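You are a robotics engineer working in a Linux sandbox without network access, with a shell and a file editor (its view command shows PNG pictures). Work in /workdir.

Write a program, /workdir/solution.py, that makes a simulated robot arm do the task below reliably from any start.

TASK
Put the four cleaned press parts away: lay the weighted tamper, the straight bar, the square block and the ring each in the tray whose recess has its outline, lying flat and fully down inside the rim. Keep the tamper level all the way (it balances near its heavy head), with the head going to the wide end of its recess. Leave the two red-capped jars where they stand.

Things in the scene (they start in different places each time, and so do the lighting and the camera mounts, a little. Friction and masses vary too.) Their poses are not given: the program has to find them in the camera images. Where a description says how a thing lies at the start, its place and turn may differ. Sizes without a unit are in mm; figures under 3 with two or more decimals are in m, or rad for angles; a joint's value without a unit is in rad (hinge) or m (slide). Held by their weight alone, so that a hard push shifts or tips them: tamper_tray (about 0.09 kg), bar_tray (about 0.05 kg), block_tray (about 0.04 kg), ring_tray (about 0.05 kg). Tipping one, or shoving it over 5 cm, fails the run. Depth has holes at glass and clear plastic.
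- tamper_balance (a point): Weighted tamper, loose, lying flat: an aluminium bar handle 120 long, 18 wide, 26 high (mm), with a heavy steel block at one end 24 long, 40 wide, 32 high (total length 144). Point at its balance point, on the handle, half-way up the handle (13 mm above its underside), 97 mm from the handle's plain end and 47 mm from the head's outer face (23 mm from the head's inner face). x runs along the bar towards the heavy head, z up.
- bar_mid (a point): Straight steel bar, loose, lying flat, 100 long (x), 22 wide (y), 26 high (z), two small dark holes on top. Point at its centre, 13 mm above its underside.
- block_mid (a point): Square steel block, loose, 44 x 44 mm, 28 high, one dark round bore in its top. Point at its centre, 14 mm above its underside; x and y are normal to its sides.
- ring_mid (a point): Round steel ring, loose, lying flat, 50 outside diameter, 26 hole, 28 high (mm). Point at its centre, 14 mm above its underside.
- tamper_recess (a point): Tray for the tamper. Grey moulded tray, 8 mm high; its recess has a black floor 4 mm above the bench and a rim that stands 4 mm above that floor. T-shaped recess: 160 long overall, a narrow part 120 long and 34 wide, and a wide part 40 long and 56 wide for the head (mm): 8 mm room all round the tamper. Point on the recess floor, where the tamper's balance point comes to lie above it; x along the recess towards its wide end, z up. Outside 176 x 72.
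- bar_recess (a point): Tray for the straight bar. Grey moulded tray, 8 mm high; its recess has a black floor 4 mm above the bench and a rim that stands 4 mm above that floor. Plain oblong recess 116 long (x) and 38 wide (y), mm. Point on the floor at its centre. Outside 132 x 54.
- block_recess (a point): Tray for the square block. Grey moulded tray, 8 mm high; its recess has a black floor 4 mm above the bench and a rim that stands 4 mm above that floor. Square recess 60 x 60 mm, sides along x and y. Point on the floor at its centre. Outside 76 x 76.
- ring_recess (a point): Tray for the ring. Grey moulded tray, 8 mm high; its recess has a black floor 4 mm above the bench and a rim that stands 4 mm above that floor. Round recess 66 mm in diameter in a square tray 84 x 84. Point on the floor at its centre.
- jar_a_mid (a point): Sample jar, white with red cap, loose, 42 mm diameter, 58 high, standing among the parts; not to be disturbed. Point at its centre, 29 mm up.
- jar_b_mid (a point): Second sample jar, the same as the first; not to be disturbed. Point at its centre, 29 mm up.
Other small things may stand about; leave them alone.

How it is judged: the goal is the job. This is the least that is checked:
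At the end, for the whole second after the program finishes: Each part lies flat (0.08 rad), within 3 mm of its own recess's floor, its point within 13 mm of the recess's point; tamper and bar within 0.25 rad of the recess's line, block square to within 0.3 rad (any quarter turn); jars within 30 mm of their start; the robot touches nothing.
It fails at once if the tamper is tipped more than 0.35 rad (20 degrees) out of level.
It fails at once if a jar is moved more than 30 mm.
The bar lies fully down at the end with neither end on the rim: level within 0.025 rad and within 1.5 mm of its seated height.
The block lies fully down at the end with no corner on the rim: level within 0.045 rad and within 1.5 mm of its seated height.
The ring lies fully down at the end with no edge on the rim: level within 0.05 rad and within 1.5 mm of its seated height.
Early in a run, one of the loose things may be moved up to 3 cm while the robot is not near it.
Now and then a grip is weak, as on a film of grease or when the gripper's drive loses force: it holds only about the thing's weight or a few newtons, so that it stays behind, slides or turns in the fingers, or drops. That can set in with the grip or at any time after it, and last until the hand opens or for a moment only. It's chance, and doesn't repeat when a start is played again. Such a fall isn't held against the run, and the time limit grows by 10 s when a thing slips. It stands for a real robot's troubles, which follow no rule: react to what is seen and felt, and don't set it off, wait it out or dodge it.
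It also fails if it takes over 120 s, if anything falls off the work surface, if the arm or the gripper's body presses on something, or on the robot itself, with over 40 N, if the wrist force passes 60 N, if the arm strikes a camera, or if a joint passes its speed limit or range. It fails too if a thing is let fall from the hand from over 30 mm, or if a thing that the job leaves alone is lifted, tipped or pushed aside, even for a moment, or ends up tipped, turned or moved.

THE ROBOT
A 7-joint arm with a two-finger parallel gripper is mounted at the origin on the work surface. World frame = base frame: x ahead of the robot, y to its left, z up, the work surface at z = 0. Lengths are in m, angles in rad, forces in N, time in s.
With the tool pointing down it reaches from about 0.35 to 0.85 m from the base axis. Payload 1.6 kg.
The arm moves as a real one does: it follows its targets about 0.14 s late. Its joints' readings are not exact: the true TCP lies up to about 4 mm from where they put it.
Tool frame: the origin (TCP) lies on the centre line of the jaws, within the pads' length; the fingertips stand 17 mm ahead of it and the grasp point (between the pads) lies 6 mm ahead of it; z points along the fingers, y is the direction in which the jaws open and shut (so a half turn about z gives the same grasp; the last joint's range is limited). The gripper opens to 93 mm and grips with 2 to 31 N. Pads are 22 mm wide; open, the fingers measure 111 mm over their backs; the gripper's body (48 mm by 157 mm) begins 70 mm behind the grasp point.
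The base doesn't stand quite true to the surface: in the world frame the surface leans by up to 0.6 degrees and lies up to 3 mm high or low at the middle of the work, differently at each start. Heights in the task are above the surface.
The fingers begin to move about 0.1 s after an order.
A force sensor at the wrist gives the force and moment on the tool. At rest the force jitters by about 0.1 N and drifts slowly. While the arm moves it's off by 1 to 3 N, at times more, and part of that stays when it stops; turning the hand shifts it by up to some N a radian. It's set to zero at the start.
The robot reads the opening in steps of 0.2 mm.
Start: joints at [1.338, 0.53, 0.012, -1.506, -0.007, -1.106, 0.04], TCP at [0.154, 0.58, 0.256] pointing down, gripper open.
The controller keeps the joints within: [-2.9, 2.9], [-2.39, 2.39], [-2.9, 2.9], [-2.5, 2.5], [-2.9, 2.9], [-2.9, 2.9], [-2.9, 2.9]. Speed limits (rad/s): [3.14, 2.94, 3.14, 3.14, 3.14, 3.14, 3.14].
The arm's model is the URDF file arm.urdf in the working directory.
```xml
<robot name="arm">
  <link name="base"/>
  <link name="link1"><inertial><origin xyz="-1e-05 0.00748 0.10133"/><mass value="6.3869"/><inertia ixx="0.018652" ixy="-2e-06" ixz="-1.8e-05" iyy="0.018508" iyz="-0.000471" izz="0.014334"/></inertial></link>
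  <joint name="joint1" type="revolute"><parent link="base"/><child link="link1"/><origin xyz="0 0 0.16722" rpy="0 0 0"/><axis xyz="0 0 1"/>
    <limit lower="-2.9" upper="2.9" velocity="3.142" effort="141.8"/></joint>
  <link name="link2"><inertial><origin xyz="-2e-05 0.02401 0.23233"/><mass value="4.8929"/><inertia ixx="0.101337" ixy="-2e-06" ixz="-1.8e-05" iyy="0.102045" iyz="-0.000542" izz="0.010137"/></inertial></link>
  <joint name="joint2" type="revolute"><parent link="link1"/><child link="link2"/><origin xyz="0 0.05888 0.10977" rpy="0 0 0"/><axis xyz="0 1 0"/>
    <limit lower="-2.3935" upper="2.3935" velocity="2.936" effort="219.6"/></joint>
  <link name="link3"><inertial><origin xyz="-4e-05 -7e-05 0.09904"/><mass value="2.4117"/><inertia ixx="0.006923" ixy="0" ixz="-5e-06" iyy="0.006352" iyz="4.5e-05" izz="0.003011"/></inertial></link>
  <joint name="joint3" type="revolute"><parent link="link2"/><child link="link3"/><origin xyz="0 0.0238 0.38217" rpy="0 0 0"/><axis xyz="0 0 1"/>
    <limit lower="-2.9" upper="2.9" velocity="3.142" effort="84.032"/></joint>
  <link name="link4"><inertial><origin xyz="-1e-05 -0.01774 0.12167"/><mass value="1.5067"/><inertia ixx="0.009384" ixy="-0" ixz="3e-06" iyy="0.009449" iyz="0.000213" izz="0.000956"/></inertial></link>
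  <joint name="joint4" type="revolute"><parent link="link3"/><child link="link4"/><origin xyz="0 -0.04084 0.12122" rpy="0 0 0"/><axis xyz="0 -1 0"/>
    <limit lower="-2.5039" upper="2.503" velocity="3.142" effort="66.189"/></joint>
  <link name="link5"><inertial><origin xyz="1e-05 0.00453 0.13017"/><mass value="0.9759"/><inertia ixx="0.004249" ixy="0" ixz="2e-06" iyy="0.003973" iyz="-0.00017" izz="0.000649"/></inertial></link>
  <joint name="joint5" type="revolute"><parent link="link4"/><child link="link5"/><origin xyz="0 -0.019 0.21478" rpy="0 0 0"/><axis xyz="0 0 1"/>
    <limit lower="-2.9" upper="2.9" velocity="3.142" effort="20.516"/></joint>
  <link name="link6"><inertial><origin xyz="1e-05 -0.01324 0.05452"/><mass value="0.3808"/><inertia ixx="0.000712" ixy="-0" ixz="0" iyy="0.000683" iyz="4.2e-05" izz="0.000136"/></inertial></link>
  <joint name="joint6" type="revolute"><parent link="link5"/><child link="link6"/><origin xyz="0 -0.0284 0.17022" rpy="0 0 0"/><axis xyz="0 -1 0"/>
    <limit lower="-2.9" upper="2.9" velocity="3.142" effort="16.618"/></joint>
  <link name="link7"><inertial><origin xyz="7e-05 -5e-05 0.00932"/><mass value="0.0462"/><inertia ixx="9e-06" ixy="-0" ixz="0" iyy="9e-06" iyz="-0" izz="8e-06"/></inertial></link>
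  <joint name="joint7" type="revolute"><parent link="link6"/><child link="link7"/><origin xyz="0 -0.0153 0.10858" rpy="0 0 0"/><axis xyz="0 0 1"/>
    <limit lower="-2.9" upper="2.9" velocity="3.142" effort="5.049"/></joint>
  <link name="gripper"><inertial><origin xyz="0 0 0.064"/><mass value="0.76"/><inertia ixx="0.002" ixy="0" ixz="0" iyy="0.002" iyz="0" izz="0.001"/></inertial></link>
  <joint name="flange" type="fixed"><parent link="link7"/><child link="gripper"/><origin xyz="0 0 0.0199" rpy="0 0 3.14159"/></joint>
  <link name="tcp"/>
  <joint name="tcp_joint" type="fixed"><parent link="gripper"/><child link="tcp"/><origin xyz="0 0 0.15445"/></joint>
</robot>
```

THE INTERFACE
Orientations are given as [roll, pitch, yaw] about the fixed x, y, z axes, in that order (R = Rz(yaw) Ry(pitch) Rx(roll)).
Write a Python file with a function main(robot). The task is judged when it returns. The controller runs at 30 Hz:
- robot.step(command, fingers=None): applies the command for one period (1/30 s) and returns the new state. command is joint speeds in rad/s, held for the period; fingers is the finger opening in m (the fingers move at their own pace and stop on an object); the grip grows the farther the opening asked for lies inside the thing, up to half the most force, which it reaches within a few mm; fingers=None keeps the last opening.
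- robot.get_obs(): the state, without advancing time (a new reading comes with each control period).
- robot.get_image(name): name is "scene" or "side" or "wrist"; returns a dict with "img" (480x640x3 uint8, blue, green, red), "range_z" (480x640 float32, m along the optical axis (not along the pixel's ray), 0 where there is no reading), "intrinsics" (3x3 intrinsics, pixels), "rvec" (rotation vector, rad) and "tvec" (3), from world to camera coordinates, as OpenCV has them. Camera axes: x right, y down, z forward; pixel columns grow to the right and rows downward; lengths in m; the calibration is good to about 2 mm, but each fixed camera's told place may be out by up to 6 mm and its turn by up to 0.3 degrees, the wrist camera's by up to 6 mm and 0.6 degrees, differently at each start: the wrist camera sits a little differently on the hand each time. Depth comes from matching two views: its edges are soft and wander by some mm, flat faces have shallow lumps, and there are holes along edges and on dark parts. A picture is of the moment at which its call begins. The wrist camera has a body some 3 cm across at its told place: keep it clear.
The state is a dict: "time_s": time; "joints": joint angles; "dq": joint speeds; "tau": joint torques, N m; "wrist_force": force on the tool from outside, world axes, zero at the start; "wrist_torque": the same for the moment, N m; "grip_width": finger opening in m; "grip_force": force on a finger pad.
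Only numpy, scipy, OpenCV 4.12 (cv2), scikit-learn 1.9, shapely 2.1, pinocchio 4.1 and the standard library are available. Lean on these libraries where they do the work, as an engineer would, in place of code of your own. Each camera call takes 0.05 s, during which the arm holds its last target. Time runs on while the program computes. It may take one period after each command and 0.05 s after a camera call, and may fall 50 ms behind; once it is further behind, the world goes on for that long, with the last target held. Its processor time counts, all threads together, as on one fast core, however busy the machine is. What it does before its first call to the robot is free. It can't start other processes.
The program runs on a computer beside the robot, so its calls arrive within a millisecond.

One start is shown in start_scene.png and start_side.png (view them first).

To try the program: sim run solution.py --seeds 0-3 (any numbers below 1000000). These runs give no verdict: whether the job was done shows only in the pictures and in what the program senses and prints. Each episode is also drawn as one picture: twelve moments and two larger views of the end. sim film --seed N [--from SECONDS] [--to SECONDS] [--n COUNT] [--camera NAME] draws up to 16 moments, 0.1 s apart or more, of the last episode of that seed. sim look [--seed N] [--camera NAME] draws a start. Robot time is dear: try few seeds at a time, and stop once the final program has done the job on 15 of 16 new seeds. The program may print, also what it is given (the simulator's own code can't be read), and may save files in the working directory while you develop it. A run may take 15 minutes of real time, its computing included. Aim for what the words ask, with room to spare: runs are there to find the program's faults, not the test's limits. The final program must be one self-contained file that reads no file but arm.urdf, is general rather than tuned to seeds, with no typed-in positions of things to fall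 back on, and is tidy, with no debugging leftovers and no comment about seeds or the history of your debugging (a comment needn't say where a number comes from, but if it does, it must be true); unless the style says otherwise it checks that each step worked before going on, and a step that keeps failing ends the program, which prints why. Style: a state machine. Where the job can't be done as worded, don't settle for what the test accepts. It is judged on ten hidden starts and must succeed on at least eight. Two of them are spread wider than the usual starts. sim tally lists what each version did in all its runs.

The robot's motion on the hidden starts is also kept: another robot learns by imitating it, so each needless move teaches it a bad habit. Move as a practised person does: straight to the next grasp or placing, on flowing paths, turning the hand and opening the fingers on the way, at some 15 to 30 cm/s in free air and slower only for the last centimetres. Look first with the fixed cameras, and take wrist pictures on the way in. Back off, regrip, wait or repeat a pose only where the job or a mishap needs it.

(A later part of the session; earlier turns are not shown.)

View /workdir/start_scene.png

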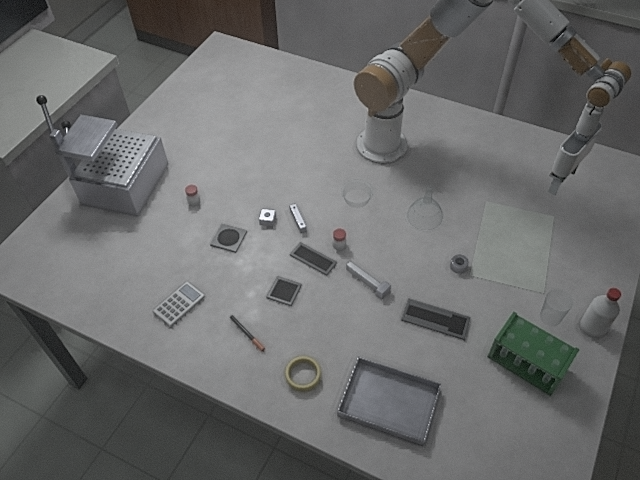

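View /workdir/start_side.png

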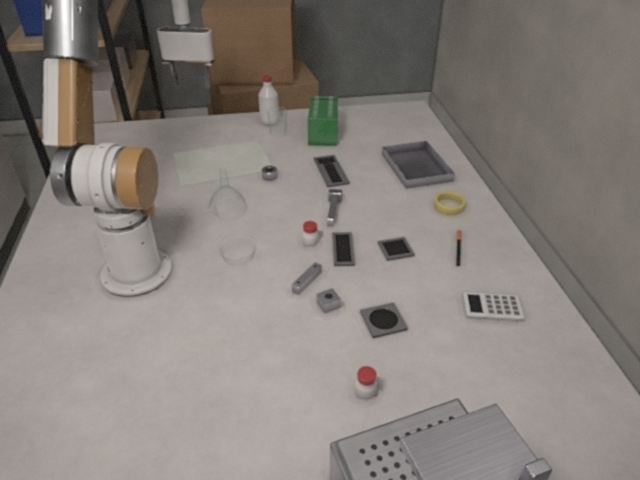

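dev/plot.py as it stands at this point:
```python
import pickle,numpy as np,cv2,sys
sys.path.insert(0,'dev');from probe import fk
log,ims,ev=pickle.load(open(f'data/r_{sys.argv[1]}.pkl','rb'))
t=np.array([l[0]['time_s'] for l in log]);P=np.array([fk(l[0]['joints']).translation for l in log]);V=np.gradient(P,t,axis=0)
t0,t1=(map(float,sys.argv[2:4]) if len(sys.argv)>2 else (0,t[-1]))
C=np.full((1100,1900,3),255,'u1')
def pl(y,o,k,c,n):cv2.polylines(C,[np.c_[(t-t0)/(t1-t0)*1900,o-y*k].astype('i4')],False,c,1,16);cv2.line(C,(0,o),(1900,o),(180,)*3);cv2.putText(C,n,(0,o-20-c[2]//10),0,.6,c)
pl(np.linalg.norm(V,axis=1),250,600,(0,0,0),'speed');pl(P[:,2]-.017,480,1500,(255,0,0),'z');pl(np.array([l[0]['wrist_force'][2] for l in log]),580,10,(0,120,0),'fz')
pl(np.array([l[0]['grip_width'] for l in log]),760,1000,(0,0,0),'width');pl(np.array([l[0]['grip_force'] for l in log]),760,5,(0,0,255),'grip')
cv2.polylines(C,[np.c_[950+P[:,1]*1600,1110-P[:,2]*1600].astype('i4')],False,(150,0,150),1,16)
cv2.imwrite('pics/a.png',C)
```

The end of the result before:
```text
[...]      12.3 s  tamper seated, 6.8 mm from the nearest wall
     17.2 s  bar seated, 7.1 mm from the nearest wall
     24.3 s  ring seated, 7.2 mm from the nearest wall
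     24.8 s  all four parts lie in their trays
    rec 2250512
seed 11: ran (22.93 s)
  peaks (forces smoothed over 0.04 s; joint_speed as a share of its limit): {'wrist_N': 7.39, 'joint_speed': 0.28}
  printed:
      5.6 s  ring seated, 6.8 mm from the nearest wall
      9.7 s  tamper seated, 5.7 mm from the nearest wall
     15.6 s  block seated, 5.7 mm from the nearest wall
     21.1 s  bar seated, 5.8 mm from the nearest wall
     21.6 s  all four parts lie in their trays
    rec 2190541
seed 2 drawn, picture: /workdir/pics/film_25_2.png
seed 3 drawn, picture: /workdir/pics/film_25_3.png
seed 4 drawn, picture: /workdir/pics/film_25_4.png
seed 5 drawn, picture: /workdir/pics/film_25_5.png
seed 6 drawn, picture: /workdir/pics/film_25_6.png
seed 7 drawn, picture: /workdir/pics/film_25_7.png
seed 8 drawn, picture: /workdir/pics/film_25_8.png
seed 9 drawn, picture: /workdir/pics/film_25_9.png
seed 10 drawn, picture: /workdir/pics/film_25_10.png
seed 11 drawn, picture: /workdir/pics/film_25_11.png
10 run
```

```bash
cd /workdir; awk '$1>10.4 && $1<19.5' data/r_2281777.txt; grep -H None data/r_*.txt; grep -h "grip (" data/r_*.txt | awk '{print $NF,$(NF-1),$3}' | sort | head -5; head -20 data/r_2250512.txt; python3 dev/plot.py 2281777 10 20; sim film --seed 2 --from 12 --to 17 --n 12 --camera wrist
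```

View /workdir/pics/a.png

```text
10.53   see tamper tray (([ 0.609, -0.095,  1.409]), 'd', ([-0.4,  0.1, -1.5]), ([1. , 0.1, 1.4]))
10.53   see tamper (([ 0.61 , -0.095,  1.413]), 'd', ([-0.1, -0.1,  1.8]), ([1. , 3.9, 5.5]))
10.53 choose 
10.53 approach 
11.02   see ring (([0.544, 0.069, 0.   ]), 'd', ([ 2.4, -9.2,  0. ]), ([1.4, 0. , 4.8]))
11.33   see ring (([0.544, 0.07 , 0.   ]), 'd', ([-0.3,  0.7,  0. ]), ([1.8, 0. , 3. ]))
12.18 grip ('ring', ([0.544, 0.07 , 0.01 , 1.418]), 0.07200000000000001, (0.0673))
12.45 carry 
12.82 recover 
12.82 approach 
12.95   see bar tray (([0.604, 0.191, 1.392]), 'd', ([ 1. ,  0.2, -2.6]), ([ 3.6, -0.2,  4.2]))
12.95   see bar (([0.604, 0.192, 1.39 ]), 'd', ([-0. , -0.6,  2.8]), ([ 3.6,  3.6, 13.6]))
12.95   see ring (([0.539, 0.07 , 0.   ]), 'd', ([   -4.1,     4. , -1422.8]), ([ 1.9, -0. ,  2.6]))
14.00 grip ('ring', ([0.539, 0.07 , 0.01 , 1.418]), 0.07200000000000001, (0.0675))
14.27 carry 
14.63 recover 
14.63 approach 
14.77   see bar tray (([0.604, 0.191, 1.404]), 'd', ([-0.5,  0.1, 11.7]), ([ 3.7, -0.2,  4.1]))
14.77   see bar (([0.604, 0.192, 1.382]), 'd', ([ 0.1, -0.1, -7.5]), ([3.7, 3.6, 9.1]))
14.77   see ring (([0.537, 0.069, 0.   ]), 'd', ([-8.0000e-01,  2.4000e+00, -1.4224e+03]), ([ 1.9, -0. ,  1.2]))
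15.78 grip ('ring', ([0.537, 0.069, 0.01 , 1.418]), 0.07200000000000001, (0.069))
16.05 carry 
17.68   see ring (([ 0.554, -0.251,  0.   ]), 'd', ([-4.0000e-01, -2.0000e-01, -1.4184e+03]), ([-0.1, 54.1,  3.1]))
17.68   see ring tray (([ 0.561, -0.367,  0.058]), 'd', ([ 1.1, -9.1, 57.8]), ([-0.3,  0.2,  1.7]))
18.03   see ring (([ 0.559, -0.336,  0.   ]), 'd', ([ 0.0000e+00,  1.0000e-01, -1.4162e+03]), ([-0.6, 47.8,  4.6]))
18.03   see ring tray (([ 0.561, -0.367,  0.086]), 'd', ([ 0.2,  0.4, 28.6]), ([-0.6,  0.3,  2.4]))
18.03 set_down (([-0.1,  0.3,  0. ]), (8.8))
18.95 release -0.3
19.12 inspect 
19.35   see ring tray (([ 0.561, -0.367,  0.082]), 'd', ([-0.4,  0. , -4. ]), ([-0.9,  0.2,  1.9]))
19.35   see ring (([ 0.562, -0.367,  0.   ]), 'd', ([ 3.0000e-01, -0.0000e+00, -1.4187e+03]), ([-0.9,  3.9,  0.2]))
19.35 choose 
19.35 approach 
data/r_1894903.txt:20.66   see tamper tray None
data/r_1894903.txt:20.66   see tamper tray None
data/r_1980412.txt:5.53   see tamper tray None
data/r_1980412.txt:5.53   see tamper tray None
data/r_1980412.txt:5.84   see tamper tray None
data/r_1980412.txt:5.84   see tamper tray None
data/r_1980412.txt:13.19   see bar tray None
data/r_1980412.txt:13.19   see bar tray None
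data/r_1980412.txt:13.51   see bar tray None
data/r_1980412.txt:13.51   see bar tray None
data/r_1980412.txt:23.21   see ring tray None
data/r_1980412.txt:23.21   see ring tray None
data/r_2096354.txt:1.93   see block None
data/r_2096354.txt:1.93   see ring None
data/r_2189725.txt:5.22   see bar tray None
data/r_2189725.txt:5.22   see bar tray None
data/r_2189725.txt:10.80   see tamper tray None
data/r_2189725.txt:10.80   see tamper tray None
data/r_2189725.txt:11.12   see tamper tray None
data/r_2189725.txt:11.12   see tamper tray None
data/r_2223229.txt:5.85   see block tray None
data/r_2223229.txt:5.85   see block tray None
data/r_2243339.txt:5.50   see ring tray None
data/r_2243339.txt:5.50   see ring tray None
data/r_2250512.txt:6.53   see block tray None
data/r_2250512.txt:6.53   see block tray None
data/r_2281777.txt:6.97   see tamper None
data/r_2349400.txt:5.30   see tamper tray None
data/r_2349400.txt:5.30   see tamper tray None
data/r_2349400.txt:5.65   see tamper tray None
data/r_2349400.txt:5.65   see tamper tray None
data/r_2349400.txt:16.50   see block None
data/r_2457490.txt:9.82   see block tray None
data/r_2457490.txt:9.82   see block tray None
data/r_2457490.txt:10.14   see block tray None
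data/r_2457490.txt:10.14   see block tray None
data/r_2457490.txt:17.11   see bar None
(0.022)) 0.039999999999999994, ('tamper',
(0.0237)) 0.039999999999999994, ('tamper',
(0.026)) 0.066, ('block',
(0.0288)) 0.07200000000000001, ('ring',
(0.0397)) 0.066, ('block',
0.00 survey 
0.00 choose 
0.00 approach 
1.24   see block (([0.411, 0.496, 0.432]), 'd', ([ 0.6, -6. , 39.7]), ([ 5.9, -0.1,  4.3]))
1.62   see block (([0.412, 0.495, 0.469]), 'd', ([ 1.2, -1.2, 36.1]), ([ 6.4, -0.1, 11.4]))
2.74 grip ('block', ([0.412, 0.495, 0.014, 2.039]), 0.066, (0.0457))
3.01 carry 
6.17   see block (([ 0.588, -0.217,  1.536]), 'd', ([-4.0000e-01, -9.0000e-01,  1.5621e+03]), ([ 2.1, 53.5,  9.4]))
6.17   see block tray (([ 0.617, -0.333,  1.509]), 'd', ([  3.3, -11. ,  36.4]), ([ 2. , -0. , 11.2]))
6.53   see block (([ 0.609, -0.301,  1.512]), 'd', ([ 0. , -0.2,  5.2]), ([ 1.8, 51.8,  7.4]))
6.53   see block tray None
6.53   see block tray None
6.53 set_down (([-1.4,  0.3, -3.6]), (9.6))
7.54 release -0.3
7.71 inspect 
7.94   see block tray (([ 0.616, -0.333,  1.481]), 'd', ([ -1.4,   0. , -27.7]), ([1.6, 0.2, 5.4]))
7.94   see block (([ 0.618, -0.334,  1.521]), 'd', ([ 0.2, -0.2, 12.1]), ([1.6, 4. , 1.1]))
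7.94 choose 
7.94 approach 
8.39   see tamper (([ 0.518, -0.221,  1.814]), 'd', ([  4.3,  -9. , -51.5]), ([2.1, 0. , 2.8]))
picture: /workdir/pics/part_0_2.png
```

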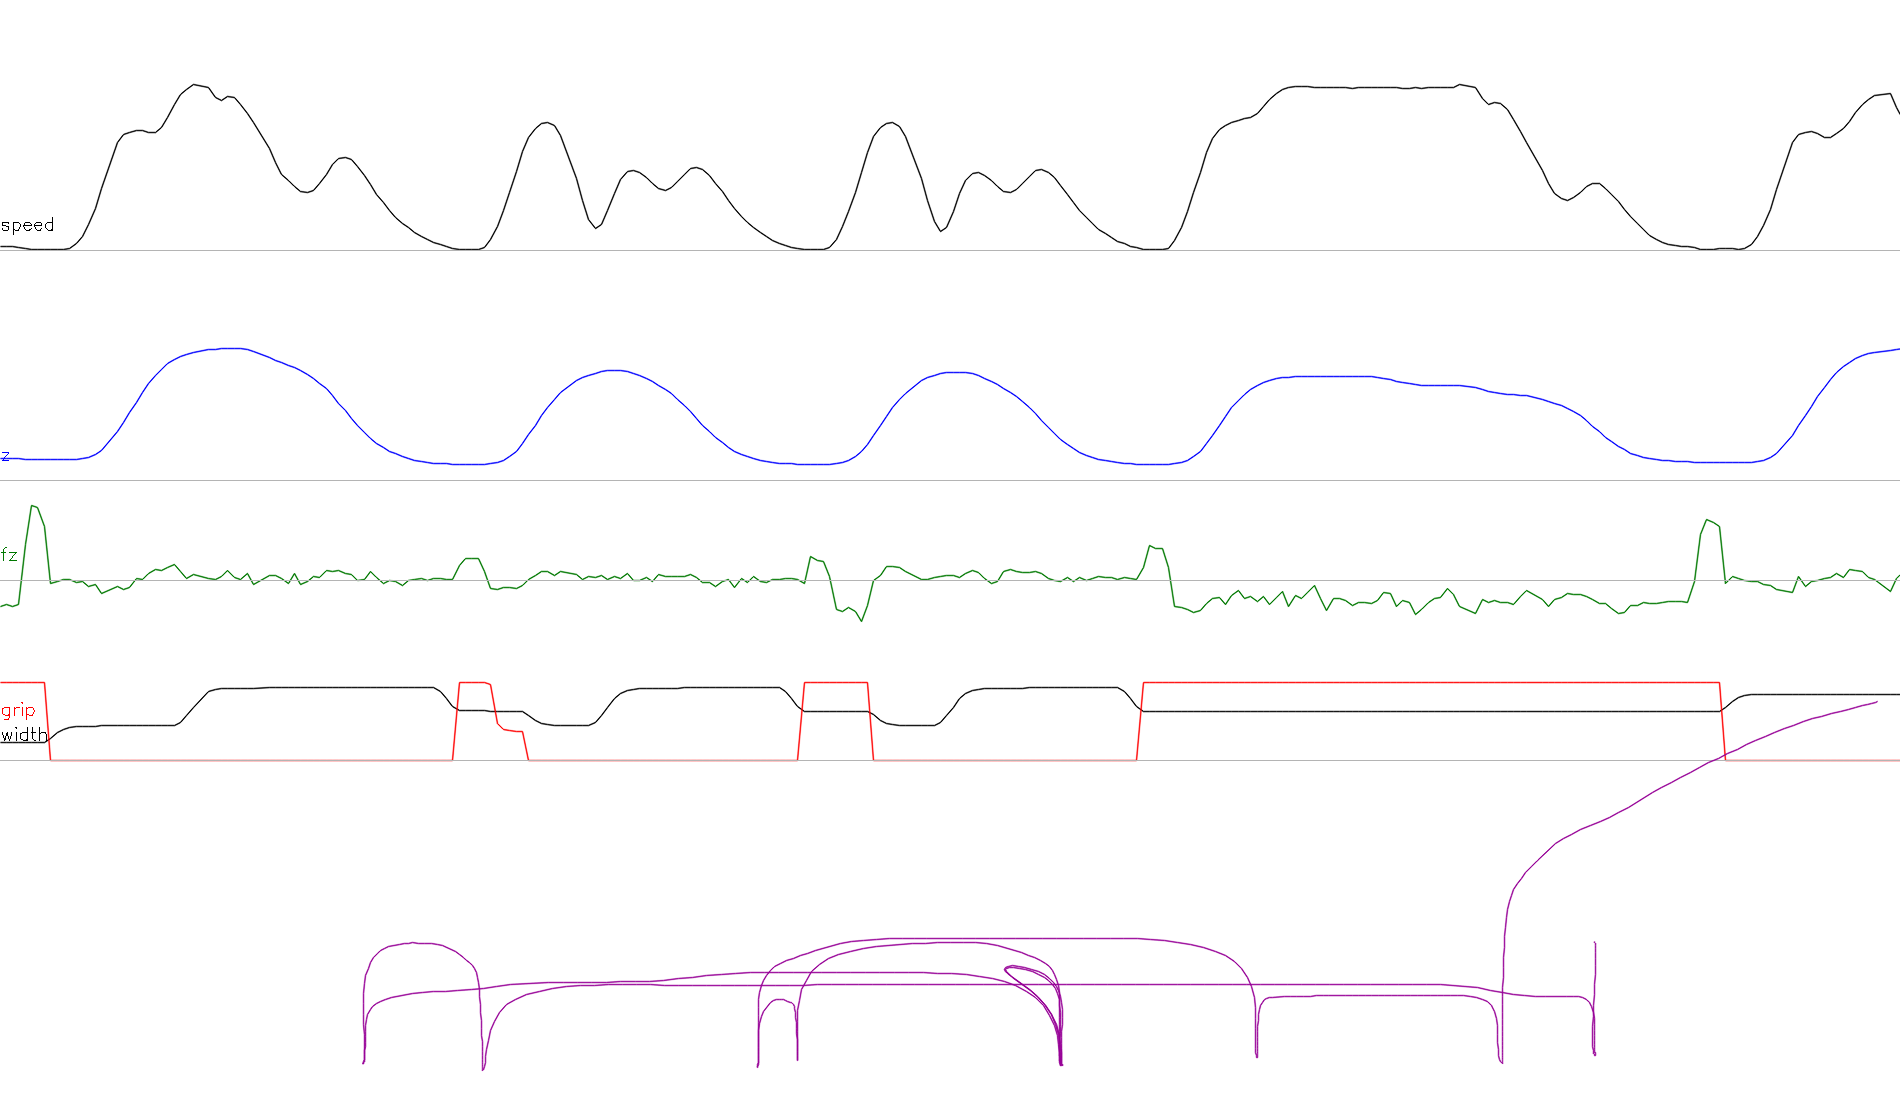

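```bash
cd /workdir; cat > dev/show.py <<'E'
import pickle,numpy as np,cv2,sys
T=[]
for a in sys.argv[1:]:
    k,t=a.split(':');log,ims,ev=pickle.load(open(f'data/r_{k}.pkl','rb'))
    for t in t.split(','):
        n,o,im=min([i for i in ims if i[0]=='wrist'],key=lambda i:abs(i[1]['time_s']-float(t)))
        x=cv2.convertScaleAbs(im['img'],alpha=1.4);x[im['range_z']==0]=(0,0,200);cv2.putText(x,'%s %.2f'%(k,o['time_s']),(5,20),0,.7,(0,255,255));T.append(x)
while len(T)%3:T.append(T[0]*0)
cv2.imwrite('pics/a.png',np.vstack([np.hstack(T[i:i+3]) for i in range(0,len(T),3)]))
E
python3 dev/show.py 1980412:5.53,5.84,6.1,13.19,13.51,13.8 2457490:9.82,10.14,10.4 2250512:6.17,6.53 2096354:1.93; awk '$1>5 && $1<15' data/r_1980412.txt;  awk '$1>9 && $1<11.7' data/r_2457490.txt
```

View /workdir/pics/a.png

```text
5.53   see tamper (([ 0.624, -0.054,  1.7  ]), 'd', ([-0. , -0.7, -1.8]), ([ 0.2, 43.6,  4.5]))
5.53   see tamper tray None
5.53   see tamper tray None
5.84   see tamper (([ 0.635, -0.13 ,  1.74 ]), 'd', ([-0. , -0.1, -3.2]), ([ 0.2, 49. , 10.9]))
5.84   see tamper tray None
5.84   see tamper tray None
6.06   see tamper (([ 0.639, -0.156,  1.755]), 'd', ([-0.1,  0.1, -3. ]), ([ 0.2, 40. ,  4.3]))
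6.06   see tamper tray (([ 0.642, -0.163,  1.759]), 'd', ([ 2.1, -1.1, -7.9]), ([0.2, 0.2, 2. ]))
6.06 set_down (([-1.2,  0.2, -8. ]), (8.8))
6.88 release 0.4
7.04 inspect 
7.28   see tamper tray (([ 0.642, -0.163,  1.76 ]), 'd', ([-0.2,  0.3,  0.9]), ([0.3, 0.1, 0.6]))
7.28   see tamper (([ 0.643, -0.163,  1.765]), 'd', ([0. , 0.1, 5.6]), ([ 0.3,  4.2, 10.8]))
7.28 choose 
7.28 approach 
7.99   see bar (([ 0.563, -0.387,  2.124]), 'd', ([ 3.2, -1. , 62.6]), ([ 1.2,  0.2, 10.9]))
10.47   see bar (([ 0.561, -0.384,  2.116]), 'd', ([-2. ,  3.1, -8.3]), ([0.8, 0.1, 5. ]))
11.32 grip ('bar', ([ 0.561, -0.384,  0.009, -1.026]), 0.044, (0.1202))
11.59 carry 
13.19   see bar (([ 0.539, -0.079,  1.709]), 'd', ([ 0.1,  0.2, -1. ]), ([ 0.7, 52.2,  5.1]))
13.19   see bar tray None
13.19   see bar tray None
13.51   see bar (([ 0.533, -0.004,  1.618]), 'd', ([-0.1,  0.2,  3.7]), ([ 0.7, 45.7,  2.4]))
13.51   see bar tray None
13.51   see bar tray None
13.69   see bar (([0.532, 0.018, 1.584]), 'd', ([ 2.0000e-01, -4.0000e-01,  6.2792e+03]), ([ 0.7, 43.6,  2.5]))
13.69   see bar tray (([0.531, 0.028, 1.547]), 'd', ([  1.4,   2.2, -24. ]), ([ 0.8,  3.4, 50.9]))
13.69 set_down (([-8.0000e-01,  2.0000e-01,  3.1401e+03]), (9.0))
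14.51 release 0.3
14.68 inspect 
14.91   see bar tray (([0.531, 0.028, 1.546]), 'd', ([-0.3, -0.1, -0.8]), ([0.9, 0.1, 3.2]))
14.91   see bar (([0.532, 0.028, 1.555]), 'd', ([-0.2,  0.4,  8. ]), ([0.9, 4.1, 0.8]))
14.91 choose 
14.91 approach 
9.82   see block (([ 0.546, -0.198,  1.176]), 'd', ([-0.4, -0.5, -6.6]), ([-1. , 51.7,  3.5]))
9.82   see block tray None
9.82   see block tray None
10.14   see block (([ 0.553, -0.27 ,  1.315]), 'd', ([-0.2,  0.1,  5.4]), ([-1.5, 50.8,  4.2]))
10.14   see block tray None
10.14   see block tray None
10.32   see block (([ 0.555, -0.292,  1.35 ]), 'd', ([-0.2,  0. , -7.1]), ([-1.7, 44.2,  4.8]))
10.32   see block tray (([ 0.559, -0.3  ,  1.416]), 'd', ([ 3.4,  0.3, 41.1]), ([-1.7,  0.2,  5.1]))
10.32 set_down (([-1.3,  0.6, -8.1]), (11.9))
11.24 release 0.2
11.41 inspect 
11.61   see block tray (([ 0.559, -0.3  ,  1.413]), 'd', ([-0.2,  0. , -2.5]), ([-1.7,  0.2,  5.1]))
11.61   see block (([ 0.561, -0.3  ,  1.424]), 'd', ([ 0.2, -0.1,  7.9]), ([-1.7,  4.1,  1.1]))
11.61 choose 
11.61 approach
```

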